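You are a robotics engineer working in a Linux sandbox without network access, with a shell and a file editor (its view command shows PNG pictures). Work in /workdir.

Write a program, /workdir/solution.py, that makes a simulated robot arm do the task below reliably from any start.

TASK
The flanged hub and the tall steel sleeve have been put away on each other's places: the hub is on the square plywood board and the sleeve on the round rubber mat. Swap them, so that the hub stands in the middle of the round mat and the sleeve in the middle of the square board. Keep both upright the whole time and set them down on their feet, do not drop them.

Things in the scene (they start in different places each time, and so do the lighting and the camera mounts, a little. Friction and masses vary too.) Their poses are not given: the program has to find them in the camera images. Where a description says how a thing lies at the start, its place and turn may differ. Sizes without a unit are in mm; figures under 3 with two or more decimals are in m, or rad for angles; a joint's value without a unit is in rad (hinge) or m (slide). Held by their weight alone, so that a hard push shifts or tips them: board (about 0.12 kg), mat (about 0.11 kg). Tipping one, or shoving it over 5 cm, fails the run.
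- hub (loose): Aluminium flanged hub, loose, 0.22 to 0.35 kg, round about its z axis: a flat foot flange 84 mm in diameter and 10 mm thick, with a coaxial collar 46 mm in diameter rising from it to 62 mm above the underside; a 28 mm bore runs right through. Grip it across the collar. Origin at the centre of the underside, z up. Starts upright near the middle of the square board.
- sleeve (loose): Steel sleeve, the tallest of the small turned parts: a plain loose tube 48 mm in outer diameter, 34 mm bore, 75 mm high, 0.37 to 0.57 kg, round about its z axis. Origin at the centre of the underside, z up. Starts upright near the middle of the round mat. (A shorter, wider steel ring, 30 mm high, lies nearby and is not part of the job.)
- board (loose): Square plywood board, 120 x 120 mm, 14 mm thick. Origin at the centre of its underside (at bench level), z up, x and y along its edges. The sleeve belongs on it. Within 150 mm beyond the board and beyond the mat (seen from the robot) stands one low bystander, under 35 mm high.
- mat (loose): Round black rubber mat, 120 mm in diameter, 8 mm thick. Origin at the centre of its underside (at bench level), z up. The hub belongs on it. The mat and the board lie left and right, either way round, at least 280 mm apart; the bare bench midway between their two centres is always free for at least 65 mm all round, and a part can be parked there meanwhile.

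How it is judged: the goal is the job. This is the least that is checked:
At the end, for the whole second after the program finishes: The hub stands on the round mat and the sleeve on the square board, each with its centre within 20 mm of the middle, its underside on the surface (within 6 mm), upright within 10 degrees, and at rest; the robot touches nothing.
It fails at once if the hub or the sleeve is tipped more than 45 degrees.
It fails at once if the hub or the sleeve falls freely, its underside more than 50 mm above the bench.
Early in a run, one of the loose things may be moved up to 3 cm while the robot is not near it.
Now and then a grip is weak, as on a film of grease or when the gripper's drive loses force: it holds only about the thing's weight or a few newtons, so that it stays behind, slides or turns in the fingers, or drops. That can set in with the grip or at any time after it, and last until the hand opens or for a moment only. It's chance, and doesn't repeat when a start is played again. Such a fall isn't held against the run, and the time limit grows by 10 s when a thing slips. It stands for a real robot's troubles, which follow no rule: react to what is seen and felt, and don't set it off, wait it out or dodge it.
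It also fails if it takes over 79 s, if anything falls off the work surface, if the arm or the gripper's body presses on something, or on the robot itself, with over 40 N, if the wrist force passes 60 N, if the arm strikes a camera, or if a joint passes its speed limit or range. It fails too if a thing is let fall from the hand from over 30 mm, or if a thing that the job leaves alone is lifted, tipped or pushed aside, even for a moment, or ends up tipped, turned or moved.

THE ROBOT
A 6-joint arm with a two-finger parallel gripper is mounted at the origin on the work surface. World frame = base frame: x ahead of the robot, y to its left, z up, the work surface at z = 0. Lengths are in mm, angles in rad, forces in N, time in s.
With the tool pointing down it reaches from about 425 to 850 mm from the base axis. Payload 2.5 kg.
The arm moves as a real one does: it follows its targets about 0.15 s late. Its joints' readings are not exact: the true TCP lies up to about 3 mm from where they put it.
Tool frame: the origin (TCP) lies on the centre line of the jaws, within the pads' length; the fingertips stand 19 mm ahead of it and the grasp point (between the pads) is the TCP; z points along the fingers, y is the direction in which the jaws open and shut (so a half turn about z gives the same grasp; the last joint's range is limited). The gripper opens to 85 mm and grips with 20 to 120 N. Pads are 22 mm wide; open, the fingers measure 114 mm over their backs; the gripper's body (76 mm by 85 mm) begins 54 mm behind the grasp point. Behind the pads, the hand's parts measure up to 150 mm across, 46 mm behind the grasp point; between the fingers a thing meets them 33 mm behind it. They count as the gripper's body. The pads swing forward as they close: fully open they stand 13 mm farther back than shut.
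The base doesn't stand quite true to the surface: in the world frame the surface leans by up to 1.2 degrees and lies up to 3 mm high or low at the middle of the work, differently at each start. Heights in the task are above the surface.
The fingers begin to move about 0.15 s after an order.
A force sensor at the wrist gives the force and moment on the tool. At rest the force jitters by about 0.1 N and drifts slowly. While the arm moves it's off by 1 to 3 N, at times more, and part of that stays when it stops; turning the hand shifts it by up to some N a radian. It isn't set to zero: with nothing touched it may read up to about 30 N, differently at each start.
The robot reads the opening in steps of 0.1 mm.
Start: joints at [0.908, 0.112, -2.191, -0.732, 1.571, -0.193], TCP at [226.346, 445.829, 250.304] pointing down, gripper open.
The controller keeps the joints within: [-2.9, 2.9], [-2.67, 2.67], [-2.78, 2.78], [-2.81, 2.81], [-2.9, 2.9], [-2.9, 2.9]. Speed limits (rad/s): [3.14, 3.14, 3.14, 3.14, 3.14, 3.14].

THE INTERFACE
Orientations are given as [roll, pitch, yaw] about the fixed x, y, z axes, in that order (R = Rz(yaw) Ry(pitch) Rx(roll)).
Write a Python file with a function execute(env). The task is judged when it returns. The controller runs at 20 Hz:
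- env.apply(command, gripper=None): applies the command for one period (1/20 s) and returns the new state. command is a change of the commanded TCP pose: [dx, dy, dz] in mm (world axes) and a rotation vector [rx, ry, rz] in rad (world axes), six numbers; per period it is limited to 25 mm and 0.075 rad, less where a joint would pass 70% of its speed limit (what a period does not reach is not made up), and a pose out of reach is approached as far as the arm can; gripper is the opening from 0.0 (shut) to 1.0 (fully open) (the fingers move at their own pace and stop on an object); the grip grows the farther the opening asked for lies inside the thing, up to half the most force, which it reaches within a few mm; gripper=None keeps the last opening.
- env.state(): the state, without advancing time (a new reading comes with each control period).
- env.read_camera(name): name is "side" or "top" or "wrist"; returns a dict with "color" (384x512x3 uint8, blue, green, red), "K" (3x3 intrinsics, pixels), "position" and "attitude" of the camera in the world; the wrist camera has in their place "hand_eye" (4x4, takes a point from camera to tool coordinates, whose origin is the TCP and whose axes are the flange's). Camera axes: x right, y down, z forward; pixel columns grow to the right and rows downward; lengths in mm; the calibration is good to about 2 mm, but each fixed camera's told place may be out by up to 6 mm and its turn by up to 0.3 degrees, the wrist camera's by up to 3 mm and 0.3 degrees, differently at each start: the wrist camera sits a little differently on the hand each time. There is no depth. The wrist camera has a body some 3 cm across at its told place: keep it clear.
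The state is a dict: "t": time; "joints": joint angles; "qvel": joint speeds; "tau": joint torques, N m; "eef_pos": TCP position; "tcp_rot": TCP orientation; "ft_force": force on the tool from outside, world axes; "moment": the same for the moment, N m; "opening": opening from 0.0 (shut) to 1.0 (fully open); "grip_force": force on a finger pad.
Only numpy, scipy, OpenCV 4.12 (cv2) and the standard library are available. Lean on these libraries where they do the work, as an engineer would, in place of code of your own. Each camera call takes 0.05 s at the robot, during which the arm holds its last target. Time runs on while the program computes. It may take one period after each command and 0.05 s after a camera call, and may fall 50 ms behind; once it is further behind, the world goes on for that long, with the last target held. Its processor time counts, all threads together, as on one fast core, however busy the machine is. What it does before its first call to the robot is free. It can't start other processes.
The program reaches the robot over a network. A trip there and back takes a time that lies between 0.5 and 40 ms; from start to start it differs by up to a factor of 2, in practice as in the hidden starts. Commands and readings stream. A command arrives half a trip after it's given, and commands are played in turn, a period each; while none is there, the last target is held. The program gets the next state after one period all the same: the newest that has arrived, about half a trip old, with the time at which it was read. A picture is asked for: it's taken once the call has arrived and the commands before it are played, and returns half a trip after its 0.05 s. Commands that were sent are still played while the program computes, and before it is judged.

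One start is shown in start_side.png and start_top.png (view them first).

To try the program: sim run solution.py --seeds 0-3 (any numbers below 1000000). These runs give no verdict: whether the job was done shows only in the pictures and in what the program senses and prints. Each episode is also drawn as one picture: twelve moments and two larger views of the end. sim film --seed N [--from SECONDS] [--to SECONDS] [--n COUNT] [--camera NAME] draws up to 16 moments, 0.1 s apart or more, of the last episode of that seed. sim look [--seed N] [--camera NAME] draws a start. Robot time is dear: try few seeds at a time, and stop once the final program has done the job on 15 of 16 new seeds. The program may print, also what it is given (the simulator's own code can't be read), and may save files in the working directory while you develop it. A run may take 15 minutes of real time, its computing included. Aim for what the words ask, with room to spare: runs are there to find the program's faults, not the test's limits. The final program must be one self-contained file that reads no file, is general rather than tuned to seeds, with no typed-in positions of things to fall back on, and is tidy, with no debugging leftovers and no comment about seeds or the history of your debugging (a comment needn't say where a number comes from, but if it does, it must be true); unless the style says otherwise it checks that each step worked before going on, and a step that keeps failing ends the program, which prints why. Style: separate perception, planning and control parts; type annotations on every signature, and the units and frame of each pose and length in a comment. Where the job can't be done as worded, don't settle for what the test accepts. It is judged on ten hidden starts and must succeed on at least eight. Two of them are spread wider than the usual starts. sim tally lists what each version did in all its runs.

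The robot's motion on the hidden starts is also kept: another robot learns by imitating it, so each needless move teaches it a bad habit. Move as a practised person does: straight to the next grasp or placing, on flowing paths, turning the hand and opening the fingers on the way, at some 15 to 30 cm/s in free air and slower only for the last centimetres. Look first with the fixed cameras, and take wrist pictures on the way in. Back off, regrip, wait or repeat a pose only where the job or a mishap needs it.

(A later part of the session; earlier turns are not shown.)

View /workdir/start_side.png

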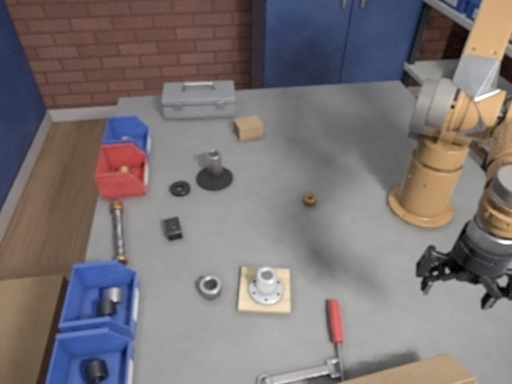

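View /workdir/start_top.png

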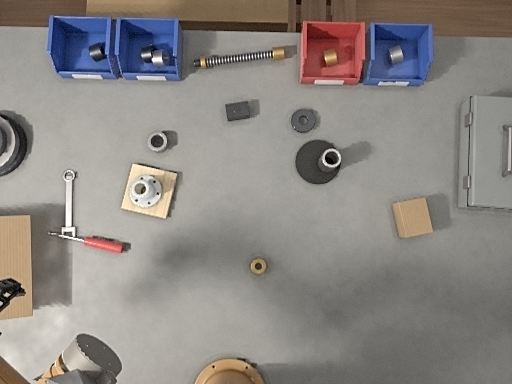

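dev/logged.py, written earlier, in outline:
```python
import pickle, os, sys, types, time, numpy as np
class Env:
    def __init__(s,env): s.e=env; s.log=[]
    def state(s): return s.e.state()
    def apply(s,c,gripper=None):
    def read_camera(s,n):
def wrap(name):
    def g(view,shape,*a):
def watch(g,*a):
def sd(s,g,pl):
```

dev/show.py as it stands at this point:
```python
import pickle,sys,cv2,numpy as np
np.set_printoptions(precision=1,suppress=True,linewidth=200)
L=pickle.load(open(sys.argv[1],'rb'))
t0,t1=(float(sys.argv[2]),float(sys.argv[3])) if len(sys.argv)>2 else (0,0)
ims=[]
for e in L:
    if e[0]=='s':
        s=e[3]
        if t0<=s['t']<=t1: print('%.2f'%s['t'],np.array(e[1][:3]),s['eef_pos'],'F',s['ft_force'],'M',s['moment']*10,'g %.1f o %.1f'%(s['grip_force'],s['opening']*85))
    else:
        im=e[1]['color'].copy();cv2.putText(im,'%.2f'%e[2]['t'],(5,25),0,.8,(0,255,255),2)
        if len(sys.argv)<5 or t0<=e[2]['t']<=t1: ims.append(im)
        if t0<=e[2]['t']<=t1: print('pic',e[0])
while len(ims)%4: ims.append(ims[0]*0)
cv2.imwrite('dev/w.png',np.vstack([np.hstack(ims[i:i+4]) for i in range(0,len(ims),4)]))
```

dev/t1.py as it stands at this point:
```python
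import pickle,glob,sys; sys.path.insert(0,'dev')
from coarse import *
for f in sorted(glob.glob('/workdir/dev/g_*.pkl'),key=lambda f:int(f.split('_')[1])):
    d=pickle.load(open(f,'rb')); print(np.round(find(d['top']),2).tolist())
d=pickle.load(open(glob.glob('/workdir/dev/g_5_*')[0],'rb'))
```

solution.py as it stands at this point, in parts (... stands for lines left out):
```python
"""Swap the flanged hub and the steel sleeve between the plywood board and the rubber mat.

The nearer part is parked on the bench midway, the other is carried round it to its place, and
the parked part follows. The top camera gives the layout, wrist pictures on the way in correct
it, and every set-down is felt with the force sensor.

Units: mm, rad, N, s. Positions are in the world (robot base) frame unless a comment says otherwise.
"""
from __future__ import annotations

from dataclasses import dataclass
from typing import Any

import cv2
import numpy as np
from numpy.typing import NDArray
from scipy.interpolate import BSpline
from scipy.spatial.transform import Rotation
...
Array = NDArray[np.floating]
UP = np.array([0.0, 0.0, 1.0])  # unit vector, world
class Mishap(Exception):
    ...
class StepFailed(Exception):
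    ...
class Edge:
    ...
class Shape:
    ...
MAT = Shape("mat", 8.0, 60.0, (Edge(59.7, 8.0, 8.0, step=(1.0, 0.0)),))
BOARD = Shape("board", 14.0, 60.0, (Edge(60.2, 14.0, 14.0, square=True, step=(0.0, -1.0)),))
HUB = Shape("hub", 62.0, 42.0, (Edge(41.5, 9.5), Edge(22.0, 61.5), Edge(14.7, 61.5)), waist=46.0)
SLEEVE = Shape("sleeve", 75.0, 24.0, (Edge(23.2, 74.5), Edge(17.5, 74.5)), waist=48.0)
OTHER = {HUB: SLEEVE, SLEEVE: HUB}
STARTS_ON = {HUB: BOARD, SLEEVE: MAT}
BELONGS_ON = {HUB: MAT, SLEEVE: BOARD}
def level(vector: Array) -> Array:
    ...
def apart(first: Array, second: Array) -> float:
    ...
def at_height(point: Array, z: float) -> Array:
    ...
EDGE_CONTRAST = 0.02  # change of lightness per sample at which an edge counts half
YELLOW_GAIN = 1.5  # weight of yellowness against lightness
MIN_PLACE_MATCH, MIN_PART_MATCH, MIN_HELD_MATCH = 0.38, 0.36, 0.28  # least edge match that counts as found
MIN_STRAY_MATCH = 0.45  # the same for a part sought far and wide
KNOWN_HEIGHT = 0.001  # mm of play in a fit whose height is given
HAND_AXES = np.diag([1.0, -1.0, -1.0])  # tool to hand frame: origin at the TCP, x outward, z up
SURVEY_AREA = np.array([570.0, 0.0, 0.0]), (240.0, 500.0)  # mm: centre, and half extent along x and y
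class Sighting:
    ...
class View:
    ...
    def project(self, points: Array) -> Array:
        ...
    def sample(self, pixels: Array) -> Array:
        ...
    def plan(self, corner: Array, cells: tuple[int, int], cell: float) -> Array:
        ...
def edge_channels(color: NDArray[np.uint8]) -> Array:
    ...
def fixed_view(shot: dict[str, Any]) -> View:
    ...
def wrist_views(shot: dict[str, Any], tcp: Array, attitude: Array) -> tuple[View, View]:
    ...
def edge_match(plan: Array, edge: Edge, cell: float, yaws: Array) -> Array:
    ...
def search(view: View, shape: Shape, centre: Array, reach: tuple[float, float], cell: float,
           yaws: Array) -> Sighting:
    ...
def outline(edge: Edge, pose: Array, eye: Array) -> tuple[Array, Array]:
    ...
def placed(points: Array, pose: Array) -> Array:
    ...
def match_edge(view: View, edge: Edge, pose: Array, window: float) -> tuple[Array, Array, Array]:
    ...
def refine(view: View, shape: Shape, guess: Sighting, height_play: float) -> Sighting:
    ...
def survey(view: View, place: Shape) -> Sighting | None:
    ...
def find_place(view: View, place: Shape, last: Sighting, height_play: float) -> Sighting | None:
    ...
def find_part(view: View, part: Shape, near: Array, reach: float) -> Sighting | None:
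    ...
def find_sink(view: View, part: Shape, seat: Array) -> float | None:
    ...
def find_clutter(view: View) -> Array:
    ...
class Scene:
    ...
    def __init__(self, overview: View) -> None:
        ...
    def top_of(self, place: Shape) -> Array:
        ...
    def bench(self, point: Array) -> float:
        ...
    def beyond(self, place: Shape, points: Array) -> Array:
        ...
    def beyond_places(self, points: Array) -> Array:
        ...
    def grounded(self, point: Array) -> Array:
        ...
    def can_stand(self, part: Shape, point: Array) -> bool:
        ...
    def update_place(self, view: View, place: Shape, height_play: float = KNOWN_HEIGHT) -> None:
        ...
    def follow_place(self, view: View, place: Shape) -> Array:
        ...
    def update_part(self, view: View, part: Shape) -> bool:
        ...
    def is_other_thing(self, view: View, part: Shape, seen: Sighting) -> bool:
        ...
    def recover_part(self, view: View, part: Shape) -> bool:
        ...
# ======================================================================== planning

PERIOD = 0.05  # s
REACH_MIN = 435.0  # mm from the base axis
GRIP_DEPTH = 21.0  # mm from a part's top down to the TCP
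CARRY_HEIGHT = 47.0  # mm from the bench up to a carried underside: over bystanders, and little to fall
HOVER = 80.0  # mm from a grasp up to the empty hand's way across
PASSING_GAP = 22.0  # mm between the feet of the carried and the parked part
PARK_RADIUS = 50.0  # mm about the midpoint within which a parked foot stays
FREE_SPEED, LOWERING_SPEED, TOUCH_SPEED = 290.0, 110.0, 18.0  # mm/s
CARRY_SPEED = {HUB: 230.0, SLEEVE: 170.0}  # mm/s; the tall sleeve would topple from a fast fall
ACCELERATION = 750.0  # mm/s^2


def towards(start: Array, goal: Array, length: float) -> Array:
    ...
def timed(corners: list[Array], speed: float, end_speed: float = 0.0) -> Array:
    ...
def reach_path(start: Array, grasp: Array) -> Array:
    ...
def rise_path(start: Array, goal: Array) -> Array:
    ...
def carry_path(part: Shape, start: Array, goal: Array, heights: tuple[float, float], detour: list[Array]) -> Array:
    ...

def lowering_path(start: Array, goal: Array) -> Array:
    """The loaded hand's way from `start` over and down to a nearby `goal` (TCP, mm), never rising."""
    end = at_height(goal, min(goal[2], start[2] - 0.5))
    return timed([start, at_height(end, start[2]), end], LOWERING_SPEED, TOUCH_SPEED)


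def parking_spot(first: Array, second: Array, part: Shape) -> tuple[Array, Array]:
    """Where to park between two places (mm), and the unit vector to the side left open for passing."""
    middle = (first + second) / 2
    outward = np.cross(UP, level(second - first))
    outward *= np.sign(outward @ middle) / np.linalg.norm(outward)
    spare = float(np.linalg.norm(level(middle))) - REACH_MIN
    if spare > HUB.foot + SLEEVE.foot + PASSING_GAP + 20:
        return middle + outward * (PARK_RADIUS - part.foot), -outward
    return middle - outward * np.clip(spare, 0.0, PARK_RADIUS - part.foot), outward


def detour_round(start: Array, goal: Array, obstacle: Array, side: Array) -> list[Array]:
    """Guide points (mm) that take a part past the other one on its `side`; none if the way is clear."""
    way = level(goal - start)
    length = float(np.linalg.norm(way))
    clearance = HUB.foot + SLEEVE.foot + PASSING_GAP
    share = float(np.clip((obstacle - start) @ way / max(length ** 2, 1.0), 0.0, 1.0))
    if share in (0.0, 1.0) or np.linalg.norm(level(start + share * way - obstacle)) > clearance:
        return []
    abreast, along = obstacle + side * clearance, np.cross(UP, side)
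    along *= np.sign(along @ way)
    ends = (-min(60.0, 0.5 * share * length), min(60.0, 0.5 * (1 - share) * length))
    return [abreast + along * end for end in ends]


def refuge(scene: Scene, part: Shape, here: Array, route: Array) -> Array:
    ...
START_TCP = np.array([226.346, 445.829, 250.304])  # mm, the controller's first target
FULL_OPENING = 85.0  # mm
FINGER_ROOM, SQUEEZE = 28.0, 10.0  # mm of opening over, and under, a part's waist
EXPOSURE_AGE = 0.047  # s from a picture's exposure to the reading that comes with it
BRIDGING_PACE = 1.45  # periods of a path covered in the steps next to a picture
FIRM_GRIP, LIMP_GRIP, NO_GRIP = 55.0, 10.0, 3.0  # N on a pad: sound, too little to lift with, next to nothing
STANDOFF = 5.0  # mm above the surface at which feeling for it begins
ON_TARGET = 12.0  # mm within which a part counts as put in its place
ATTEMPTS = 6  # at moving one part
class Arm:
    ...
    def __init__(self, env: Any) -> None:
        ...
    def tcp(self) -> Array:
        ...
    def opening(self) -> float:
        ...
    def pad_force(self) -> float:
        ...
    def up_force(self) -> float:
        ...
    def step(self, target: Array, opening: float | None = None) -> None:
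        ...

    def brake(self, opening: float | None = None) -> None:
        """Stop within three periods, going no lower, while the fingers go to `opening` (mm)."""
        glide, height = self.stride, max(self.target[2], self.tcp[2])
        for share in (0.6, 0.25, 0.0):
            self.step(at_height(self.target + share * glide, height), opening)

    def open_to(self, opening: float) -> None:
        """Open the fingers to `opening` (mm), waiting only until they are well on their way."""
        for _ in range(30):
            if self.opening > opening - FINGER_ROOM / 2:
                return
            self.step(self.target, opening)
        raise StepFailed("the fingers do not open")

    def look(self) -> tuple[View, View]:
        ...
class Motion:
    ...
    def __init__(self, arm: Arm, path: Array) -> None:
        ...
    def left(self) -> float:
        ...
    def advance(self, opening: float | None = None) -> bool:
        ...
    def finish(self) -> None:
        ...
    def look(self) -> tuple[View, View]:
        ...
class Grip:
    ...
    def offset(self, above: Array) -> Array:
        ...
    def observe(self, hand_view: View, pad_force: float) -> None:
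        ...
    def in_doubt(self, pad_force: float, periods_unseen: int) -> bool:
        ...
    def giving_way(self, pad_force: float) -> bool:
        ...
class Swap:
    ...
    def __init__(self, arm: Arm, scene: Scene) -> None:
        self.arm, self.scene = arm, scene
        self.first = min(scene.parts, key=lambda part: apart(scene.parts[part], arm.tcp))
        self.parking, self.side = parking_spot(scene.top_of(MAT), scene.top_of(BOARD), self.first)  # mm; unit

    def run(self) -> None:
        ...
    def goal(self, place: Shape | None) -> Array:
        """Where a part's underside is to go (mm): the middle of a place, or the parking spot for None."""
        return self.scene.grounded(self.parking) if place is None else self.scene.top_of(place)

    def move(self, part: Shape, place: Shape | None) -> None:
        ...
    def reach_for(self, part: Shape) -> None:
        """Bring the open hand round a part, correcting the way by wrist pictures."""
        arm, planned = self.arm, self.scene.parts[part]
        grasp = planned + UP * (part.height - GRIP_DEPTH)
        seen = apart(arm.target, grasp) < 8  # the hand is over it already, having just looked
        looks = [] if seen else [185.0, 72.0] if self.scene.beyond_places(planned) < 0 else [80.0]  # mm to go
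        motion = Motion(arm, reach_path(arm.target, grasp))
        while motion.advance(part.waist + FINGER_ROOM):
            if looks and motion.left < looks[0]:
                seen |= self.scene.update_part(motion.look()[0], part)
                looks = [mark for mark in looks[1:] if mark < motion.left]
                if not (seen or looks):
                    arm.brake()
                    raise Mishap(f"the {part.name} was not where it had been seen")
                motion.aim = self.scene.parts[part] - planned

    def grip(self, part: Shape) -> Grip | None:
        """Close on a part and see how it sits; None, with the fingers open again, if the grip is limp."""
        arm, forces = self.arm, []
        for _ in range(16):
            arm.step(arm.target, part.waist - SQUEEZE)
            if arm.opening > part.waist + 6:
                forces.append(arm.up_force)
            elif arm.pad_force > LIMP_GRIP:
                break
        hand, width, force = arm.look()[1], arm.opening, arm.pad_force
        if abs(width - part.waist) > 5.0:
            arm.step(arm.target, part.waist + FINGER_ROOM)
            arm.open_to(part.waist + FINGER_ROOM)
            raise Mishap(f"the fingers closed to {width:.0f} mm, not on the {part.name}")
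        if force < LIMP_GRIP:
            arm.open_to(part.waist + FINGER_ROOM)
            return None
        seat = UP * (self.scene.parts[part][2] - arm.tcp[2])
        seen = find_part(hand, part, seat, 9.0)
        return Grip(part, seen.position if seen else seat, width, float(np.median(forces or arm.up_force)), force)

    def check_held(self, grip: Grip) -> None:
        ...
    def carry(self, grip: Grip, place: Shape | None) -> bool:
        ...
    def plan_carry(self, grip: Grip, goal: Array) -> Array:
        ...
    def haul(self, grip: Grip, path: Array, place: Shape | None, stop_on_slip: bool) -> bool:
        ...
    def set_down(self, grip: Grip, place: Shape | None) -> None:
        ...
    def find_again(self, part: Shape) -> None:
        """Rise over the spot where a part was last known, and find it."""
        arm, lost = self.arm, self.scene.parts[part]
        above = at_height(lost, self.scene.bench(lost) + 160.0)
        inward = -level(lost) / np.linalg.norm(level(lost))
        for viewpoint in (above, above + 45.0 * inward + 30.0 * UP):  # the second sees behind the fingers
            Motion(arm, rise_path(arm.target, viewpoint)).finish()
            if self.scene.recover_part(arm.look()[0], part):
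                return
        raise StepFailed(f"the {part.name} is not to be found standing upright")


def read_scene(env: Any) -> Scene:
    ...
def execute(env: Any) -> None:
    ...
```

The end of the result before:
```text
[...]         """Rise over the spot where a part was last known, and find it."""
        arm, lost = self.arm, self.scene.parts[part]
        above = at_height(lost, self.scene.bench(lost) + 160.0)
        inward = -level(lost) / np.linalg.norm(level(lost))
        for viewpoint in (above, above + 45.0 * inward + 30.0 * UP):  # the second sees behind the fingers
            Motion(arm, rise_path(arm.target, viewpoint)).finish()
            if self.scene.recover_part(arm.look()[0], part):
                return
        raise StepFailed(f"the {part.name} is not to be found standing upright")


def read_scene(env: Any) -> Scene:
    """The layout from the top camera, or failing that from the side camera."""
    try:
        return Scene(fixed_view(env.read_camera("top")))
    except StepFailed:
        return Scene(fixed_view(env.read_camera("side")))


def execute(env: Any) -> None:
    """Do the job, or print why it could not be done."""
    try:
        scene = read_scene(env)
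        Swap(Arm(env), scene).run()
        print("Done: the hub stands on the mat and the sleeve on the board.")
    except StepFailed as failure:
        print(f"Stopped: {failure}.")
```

```bash
cd /workdir; python3 - <<'E'
s=open('solution.py').read()
def rep(a,b):
    global s
    assert s.count(a)==1,(s.count(a),a); s=s.replace(a,b)
def between(a,b,new):
    global s
    i=s.index(a);j=s.index(b,i); s=s[:i]+new+s[j:]
between("def parking_spot(","def detour_round",'''def within_reach(point: Array) -> Array:
    """The point (mm), pushed outward if it lies too near the base."""
    return at_height(point * max(1.0, REACH_MIN / float(np.linalg.norm(level(point)))), point[2])


def passing_side(first: Array, second: Array) -> Array:
    """Unit vector to the side on which to pass midway between two places (mm): the robot's, if in reach."""
    middle = level(first + second) / 2
    outward = np.cross(UP, level(second - first))
    outward *= np.sign(outward @ middle) / np.linalg.norm(outward)
    return -outward if np.linalg.norm(middle) - PASSING_DISTANCE > REACH_MIN + 20 else outward


def parking_spot(first: Array, second: Array, part: Shape, side: Array) -> Array:
    """Where (mm) to park a part between two places (mm), leaving room to pass on `side` (unit vector)."""
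    middle = (first + second) / 2
    spare = float(np.linalg.norm(level(middle))) - REACH_MIN if side @ middle > 0 else np.inf
    return middle - side * np.clip(spare, 0.0, PARK_RADIUS - part.foot)


''')
rep("PASSING_GAP = 22.0  # mm between the feet of the carried and the parked part","PASSING_DISTANCE = HUB.foot + SLEEVE.foot + 22.0  # mm between the axes of the carried and the parked part")
rep("    clearance = HUB.foot + SLEEVE.foot + PASSING_GAP\n","")
rep("np.linalg.norm(level(start + share * way - obstacle)) > clearance","apart(start + share * way, obstacle) > PASSING_DISTANCE")
rep("side * clearance","side * PASSING_DISTANCE")
rep("        self.parking, self.side = parking_spot(scene.top_of(MAT), scene.top_of(BOARD), self.first)  # mm; unit\n","        self.side = passing_side(scene.top_of(MAT), scene.top_of(BOARD))  # unit vector\n")
rep("        return self.scene.grounded(self.parking) if place is None else self.scene.top_of(place)\n",'''        scene = self.scene
        if place is None:
            return scene.grounded(parking_spot(scene.top_of(MAT), scene.top_of(BOARD), self.first, self.side))
        return scene.top_of(place)
''')
rep("rise_path(arm.target, viewpoint)","rise_path(arm.target, within_reach(viewpoint))")
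between("        arm, forces = self.arm, []\n        for _ in range(16)","        if abs(width",'''        arm, forces, closed = self.arm, [], 0
        for _ in range(30):
            arm.step(arm.target, part.waist - SQUEEZE)
            if arm.opening > part.waist + 6:
                forces.append(arm.up_force)
                continue
            closed += 1
            if arm.pad_force > LIMP_GRIP or closed == 4:
                break
        arm.rebase()
        hand, width, force = arm.look()[1], arm.opening, arm.pad_force
''')
rep("    def open_to(",'''    def rebase(self) -> None:
        """At rest: take the measured position as the target if the controller has cut a command short."""
        if apart(self.tcp, self.target) > 5.0:
            self.target = self.tcp.copy()

    def open_to(''')
rep("        looks = [] if seen else [185.0, 72.0] if self.scene.beyond_places(planned) < 0 else [80.0]  # mm to go\n",
'''        marks = [185.0, 72.0] if self.scene.beyond_places(planned) < 0 else [80.0]  # a parked part is known well
        looks = [] if seen else marks  # mm before the grasp
''')
rep("Units: mm, rad, N, s. Positions are in the world (robot base) frame unless a comment says otherwise.",
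"Units: mm, rad, N, s. Positions and directions are in the world (robot base) frame unless a comment\nnames another: a thing's own frame, or the hand frame (origin at the TCP, x outward, z up).")
open('solution.py','w').write(s)
E
cat > dev/moved.py <<'E'
import sys,os,random,numpy as np; sys.path.insert(0,'/workdir/dev')
import logged
from dataclasses import replace
m=logged.mod; init=m.Scene.__init__
def moved(s,v):
    init(s,v); r=random.Random(int(s.parts[m.HUB][0]*1000))
    for part,pl in m.STARTS_ON.items():
        a=r.uniform(0,6.28); d=30*np.array([np.cos(a),np.sin(a),0]); s.parts[part]=s.parts[part]+d
        if r.random()<.6: s.places[pl]=replace(s.places[pl],position=s.places[pl].position+d)
        print('  stale',part.name,d)
m.Scene.__init__=moved
execute=logged.execute
E
sim run dev/moved.py --seeds 21-23
```

```text
seed 21: ran (18.82 s, 0.12 s of it while the program computed)
  peaks (forces smoothed over 0.04 s; joint_speed as a share of its limit): {'wrist_N': 8.15, 'joint_speed': 0.23}
  printed:
      stale hub [-18.6  23.6   0. ]
      stale sleeve [  8.6 -28.7   0. ]
      hub seat [ -3.   -0.5 -42.4] 3.6:-0.5/61 4.1:-0.5/61 5.7:1.0/0 | down 0.86s dz -1.8 sink 1.0 off 0.8
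      sleeve seat [ -3.1  -0.3 -55.2] 8.6:0.5/62 10.4:0.0/62 12.0:1.0/0 | down 0.82s dz -0.6 sink 1.0 off 3.7
      hub seat [ -3.3  -0.5 -42.3] 14.8:0.5/66 15.3:0.0/67 16.8:-1.0/0 | down 0.82s dz 1.0 sink -1.0 off 2.7
    Done: the hub stands on the mat and the sleeve on the board.
      [] {'part:hub': (0.46, 0), 'part:sleeve': (0.57, 0), 'place:board': (0.5, 0), 'place:mat': (0.56, 0)}
    /workdir/dev/logs/22295_16279.pkl
seed 22: ran (10.62 s, 0.26 s of it while the program computed)
  peaks (forces smoothed over 0.04 s; joint_speed as a share of its limit): {'wrist_N': 39.75, 'joint_speed': 0.32}
  printed:
      stale hub [ -3.3 -29.8   0. ]
      stale sleeve [-26.9  13.4   0. ]
      sleeve seat [ -4.4  -0.9 -55.5] 3.5:-1.0/62 4.0:-0.5/62 5.1:-0.5/0 | down 0.37s dz 26.0 sink -0.5 off 14.6
    5.1 s: the sleeve stood off its mark
    Stopped: the sleeve is not to be found standing upright.
      [] {'part:hub': (0.85, 0), 'part:sleeve': (0.38, 1), 'place:mat': (0.71, 0)}
    /workdir/dev/logs/22280_16280.pkl
seed 23: ran (18.82 s, 0.12 s of it while the program computed)
  peaks (forces smoothed over 0.04 s; joint_speed as a share of its limit): {'wrist_N': 16.43, 'joint_speed': 0.29}
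  printed:
      stale hub [ 8.3 28.8  0. ]
      stale sleeve [-27.7 -11.4   0. ]
      hub seat [ -2.9  -0.8 -42.3] 3.3:-0.5/61 3.9:-0.5/61 5.3:0.5/0 | down 0.72s dz 1.3 sink 0.5 off 0.9
      sleeve seat [ -1.7  -0.7 -55.3] 8.2:0.0/62 10.2:0.0/62 11.8:1.0/0 | down 0.81s dz -0.0 sink 1.0 off 3.2
      hub seat [ -3.1  -0.8 -42.5] 14.7:0.5/61 15.2:0.5/62 16.8:1.0/0 | down 0.87s dz -0.9 sink 1.0 off 1.6
    Done: the hub stands on the mat and the sleeve on the board.
      [] {'part:hub': (0.48, 0), 'part:sleeve': (0.59, 0), 'place:board': (0.5, 0), 'place:mat': (0.56, 0)}
    /workdir/dev/logs/22292_16281.pkl
seed 21 drawn, picture: /workdir/pics/film_40_21.png
seed 22 drawn, picture: /workdir/pics/film_40_22.png
seed 23 drawn, picture: /workdir/pics/film_40_23.png
3 run
```

View /workdir/pics/film_40_22.png

```bash
cd /workdir; python3 dev/show.py dev/logs/22280_16280.pkl 3.9 6.6; sim tally | tail -3
```

View /workdir/dev/w.png

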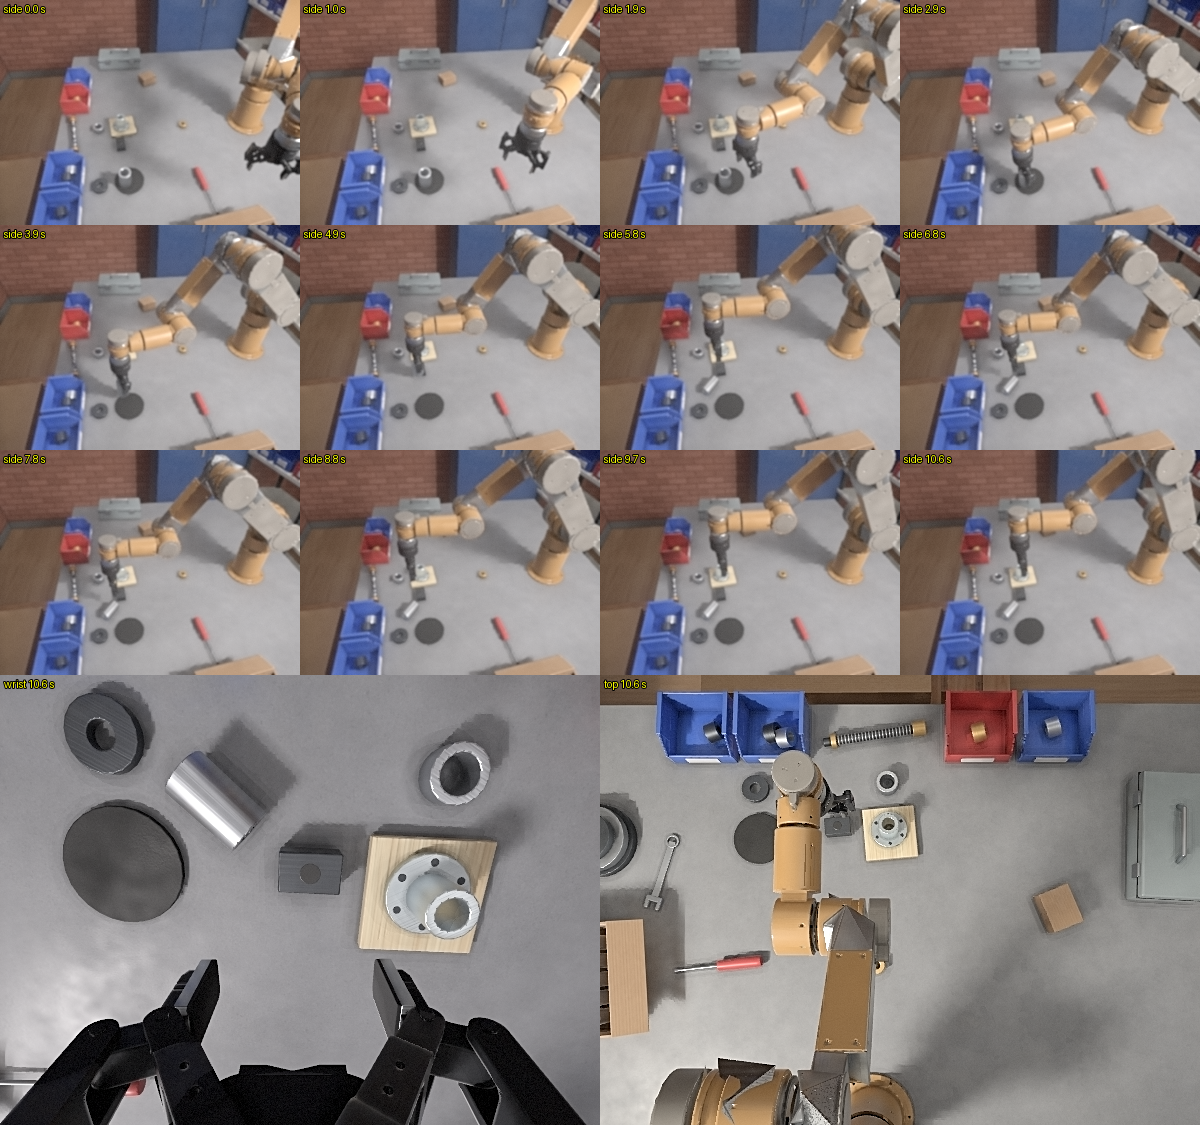

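```text
3.91 [ 0.9 -8.4  0.6] [648.6 235.4  91.8] F [ -2.9  -4.3 -15.8] M [-5.1  2.1  0.1] g 62.4 o 46.6
3.96 [  1.3 -12.1   1. ] [649.6 227.   92.2] F [ -2.2  -4.8 -15.4] M [-5.1  2.2  0.1] g 62.4 o 46.6
pic wrist
4.07 [  1.3 -12.2   1. ] [651.9 208.   93.8] F [ -2.1  -6.9 -15.5] M [-6.8  2.6  0.1] g 62.4 o 46.6
4.12 [ 0.9 -8.4  0.6] [653.1 201.   94.7] F [ -1.9  -7.9 -16. ] M [-6.5  1.4  0.1] g 62.4 o 46.6
4.17 [ 0.9 -8.4  0.4] [653.4 195.6  95.3] F [ -3.2  -4.6 -15.9] M [-3.1  2.9  0. ] g 62.4 o 46.6
4.22 [ 0.9 -8.4  0.3] [654.1 187.9  95.9] F [ -3.5  -5.2 -16.2] M [-3.8  2.8 -0.1] g 62.4 o 46.6
4.27 [ 0.9 -8.4  0.2] [655.3 178.6  96.5] F [ -3.2  -6.1 -16.7] M [-5.4  2.4 -0. ] g 62.4 o 46.6
4.32 [ 0.9 -8.4 -0.1] [656.3 170.   97. ] F [ -3.   -6.1 -16.4] M [-5.2  2.5 -0.1] g 62.4 o 46.6
4.37 [ 0.8 -7.5 -1.3] [657.3 161.8  97.4] F [ -2.7  -6.4 -16. ] M [-4.7  2.6 -0.1] g 62.4 o 46.6
4.42 [ 0.7 -6.1 -2.8] [658.2 153.5  97.5] F [ -3.7  -5.6 -17.2] M [-5.   2.7 -0.2] g 62.4 o 46.6
4.47 [ 0.5 -5.  -4.3] [659.4 145.3  97.2] F [ -3.5  -4.5 -16.6] M [-5.6  2.4 -0.1] g 62.4 o 46.6
4.52 [ 0.4 -4.  -6. ] [660.4 138.1  96.4] F [ -3.3  -5.4 -15.6] M [-6.   3.4 -0.1] g 62.4 o 46.6
4.57 [ 0.3 -2.9 -7.6] [661.9 132.3  94.8] F [ -2.5  -6.3 -14.3] M [-5.5  2.4 -0.1] g 62.4 o 46.6
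4.62 [ 0.2 -1.5 -7.4] [662.9 127.5  90.7] F [ -2.1  -5.4 -14.1] M [-5.5  2.4 -0.2] g 62.4 o 46.6
4.67 [ 0.1 -0.6 -5.9] [662.9 123.6  83.9] F [ -2.   -5.8 -14.9] M [-5.5  2.4 -0.2] g 62.4 o 46.6
4.72 [ 0.  -0.2 -4. ] [663.3 121.3  77. ] F [-17.5  -0.4  35. ] M [-4.6 35.6 -2.3] g 66.2 o 46.6
4.77 [ 0.   0.  18.9] [667.9 120.5  77. ] F [-13.9  -1.2  35.1] M [-4.3 29.7 -2. ] g 66.6 o 46.6
4.82 [0. 0. 0.] [670.3 119.9  76.9] F [-7.9 -2.9 31.9] M [-7.1 21.8 -1.6] g 65.4 o 46.6
4.87 [0. 0. 0.] [668.8 119.5  77.4] F [ 1.8 -3.1  2.1] M [-2.5 -2.8 -0.1] g 63.1 o 46.6
4.92 [0. 0. 0.] [664.9 118.6  75.9] F [ -3.2  -5.3 -11.9] M [-4.9  3.7 -0.3] g 0.0 o 51.4
4.97 [0. 0. 0.] [662.3 118.6  74.6] F [ -3.2  -5.1 -12.9] M [-4.5  3.4 -0.2] g 0.1 o 58.5
5.02 [0. 0. 0.] [662.1 118.8  75.5] F [ -2.5  -4.7 -11.6] M [-3.8  2.7 -0.2] g 0.3 o 65.7
pic wrist
5.13 [ 0.  -0.   0.9] [662.1 118.7  76.4] F [ -2.6  -4.8 -12.2] M [-3.3  2.6 -0.3] g 0.4 o 75.9
5.18 [-0.   0.   2.8] [661.8 118.7  76.4] F [ -2.7  -4.1 -12.3] M [-2.3  2.4 -0.3] g 0.6 o 75.9
5.23 [0.  0.  4.6] [661.6 118.5  76.7] F [ -2.4  -4.4 -12.5] M [-2.9  2.4 -0.4] g 0.5 o 75.9
5.28 [0.  0.  6.5] [661.1 118.3  77.9] F [ -2.8  -4.8 -13.4] M [-3.1  2.7 -0.3] g 0.5 o 75.9
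5.33 [0.  0.  8.3] [660.7 118.2  80.6] F [ -2.7  -5.  -14.4] M [-3.1  2.9 -0.2] g 0.5 o 75.9
5.38 [-0.  -0.  10.1] [660.7 118.2  85.5] F [ -2.7  -5.2 -13.1] M [-3.   3.1 -0.2] g 0.6 o 75.9
5.43 [ 0.   0.  11.7] [660.9 118.1  92.5] F [ -3.1  -4.7 -13.2] M [-4.2  3.  -0.2] g 0.0 o 75.9
5.48 [ 0.   0.1 10.5] [661.4 117.7 101.7] F [ -1.3  -6.1 -11.4] M [-4.9  2.6 -0.3] g 0.0 o 75.9
5.53 [0.1 0.2 8.7] [661.4 117.6 111.8] F [ -1.9  -5.4 -10.9] M [-4.9  2.8 -0.3] g 0.0 o 75.9
5.58 [0.1 0.3 6.8] [661.5 117.7 122.4] F [ -2.7  -5.1 -11.1] M [-4.7  3.  -0.2] g 0.0 o 75.9
5.63 [0.2 0.4 5. ] [662.  117.8 132.9] F [ -3.1  -5.3 -10.6] M [-4.6  2.9 -0.3] g 0.0 o 75.9
5.68 [0.2 0.5 3.1] [662.7 117.7 142. ] F [ -3.6  -5.9 -10.5] M [-4.9  2.9 -0.3] g 0.0 o 75.9
5.73 [0.5 1.  1. ] [663.  117.8 149. ] F [ -2.4  -5.8 -10.6] M [-4.9  2.9 -0.3] g 0.0 o 75.9
5.78 [1.3 2.7 0. ] [663.2 117.9 153.9] F [ -3.6  -5.6 -10.3] M [-4.9  3.  -0.3] g 0.0 o 75.9
5.83 [ 1.2  2.5 -0. ] [663.6 118.4 156.5] F [ -2.5  -6.7 -10.5] M [-5.3  3.1 -0.3] g 0.0 o 75.9
5.88 [ 0.5  0.9 -1.2] [664. 120. 157.] F [ -2.5  -6.4 -10.6] M [-5.   2.7 -0.3] g 0.0 o 75.9
5.93 [ 0.2  0.5 -3.3] [664.4 122.4 157.1] F [ -3.1  -6.3 -11.7] M [-4.8  3.  -0.3] g 0.0 o 75.9
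5.98 [ 0.2  0.5 -8.4] [665.6 124.5 157.4] F [ -3.   -5.6 -10.1] M [-4.5  2.7 -0.2] g 0.0 o 75.9
pic wrist
6.10 [ 4.2 -6.5  0. ] [666.  126.7 148.8] F [ -4.1  -5.9 -11.6] M [-4.6  2.6 -0.3] g 0.0 o 75.9
6.15 [ 4.2 -6.5  0. ] [665.  126.8 143.6] F [ -4.   -5.2 -13. ] M [-4.4  3.2 -0.3] g 0.0 o 75.9
6.20 [ 3.1 -4.9  0. ] [666.2 125.5 141.8] F [ -3.9  -4.2 -12.8] M [-3.6  3.6 -0.2] g 0.0 o 75.9
6.25 [  2.2  -3.  -11.9] [670.5 121.  142.8] F [ -2.7  -4.  -11.5] M [-4.1  3.  -0.2] g 0.0 o 75.9
6.30 [  1.3  -2.  -10.6] [675.7 114.9 144.4] F [-2.3 -6.7 -7.7] M [-5.3  2.8 -0.2] g 0.0 o 75.9
6.35 [  0.8  -1.2 -11.7] [680.3 110.2 142.1] F [-2.6 -7.2 -7.6] M [-5.2  2.2 -0.3] g 0.0 o 75.9
6.40 [  0.5  -0.7 -10.3] [682.1 106.9 133.3] F [ -3.4  -6.5 -10.2] M [-4.9  2.5 -0.3] g 0.0 o 75.9
6.45 [ 0.3 -0.4 -8.5] [682.3 104.6 121.3] F [ -3.9  -5.8 -10.9] M [-4.9  2.8 -0.3] g 0.0 o 75.9
6.50 [ 0.1 -0.2 -6.6] [682.1 103.1 109.2] F [ -3.3  -4.9 -11.6] M [-4.8  2.8 -0.3] g 0.0 o 75.9
6.55 [ 0.1 -0.1 -4.8] [681.9 102.3  98.7] F [ -3.8  -5.1 -12. ] M [-4.8  2.9 -0.3] g 0.0 o 75.9
6.60 [ 0.  -0.1 -2.9] [681.9 101.8  90.1] F [ -2.2  -6.  -11.4] M [-4.7  2.8 -0.3] g 0.0 o 75.9
version 7, dev/drop.py: 8 runs, on seeds 14-20; peak wrist force 33 N, highest fall 31 mm, largest shift of a thing to be left alone 0 mm
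version 8, dev/moved.py: 3 runs, on seeds 21-23; peak wrist force 40 N, highest fall 1 mm, largest shift of a thing to be left alone 2 mm
The program as it stands hasn't run.
```

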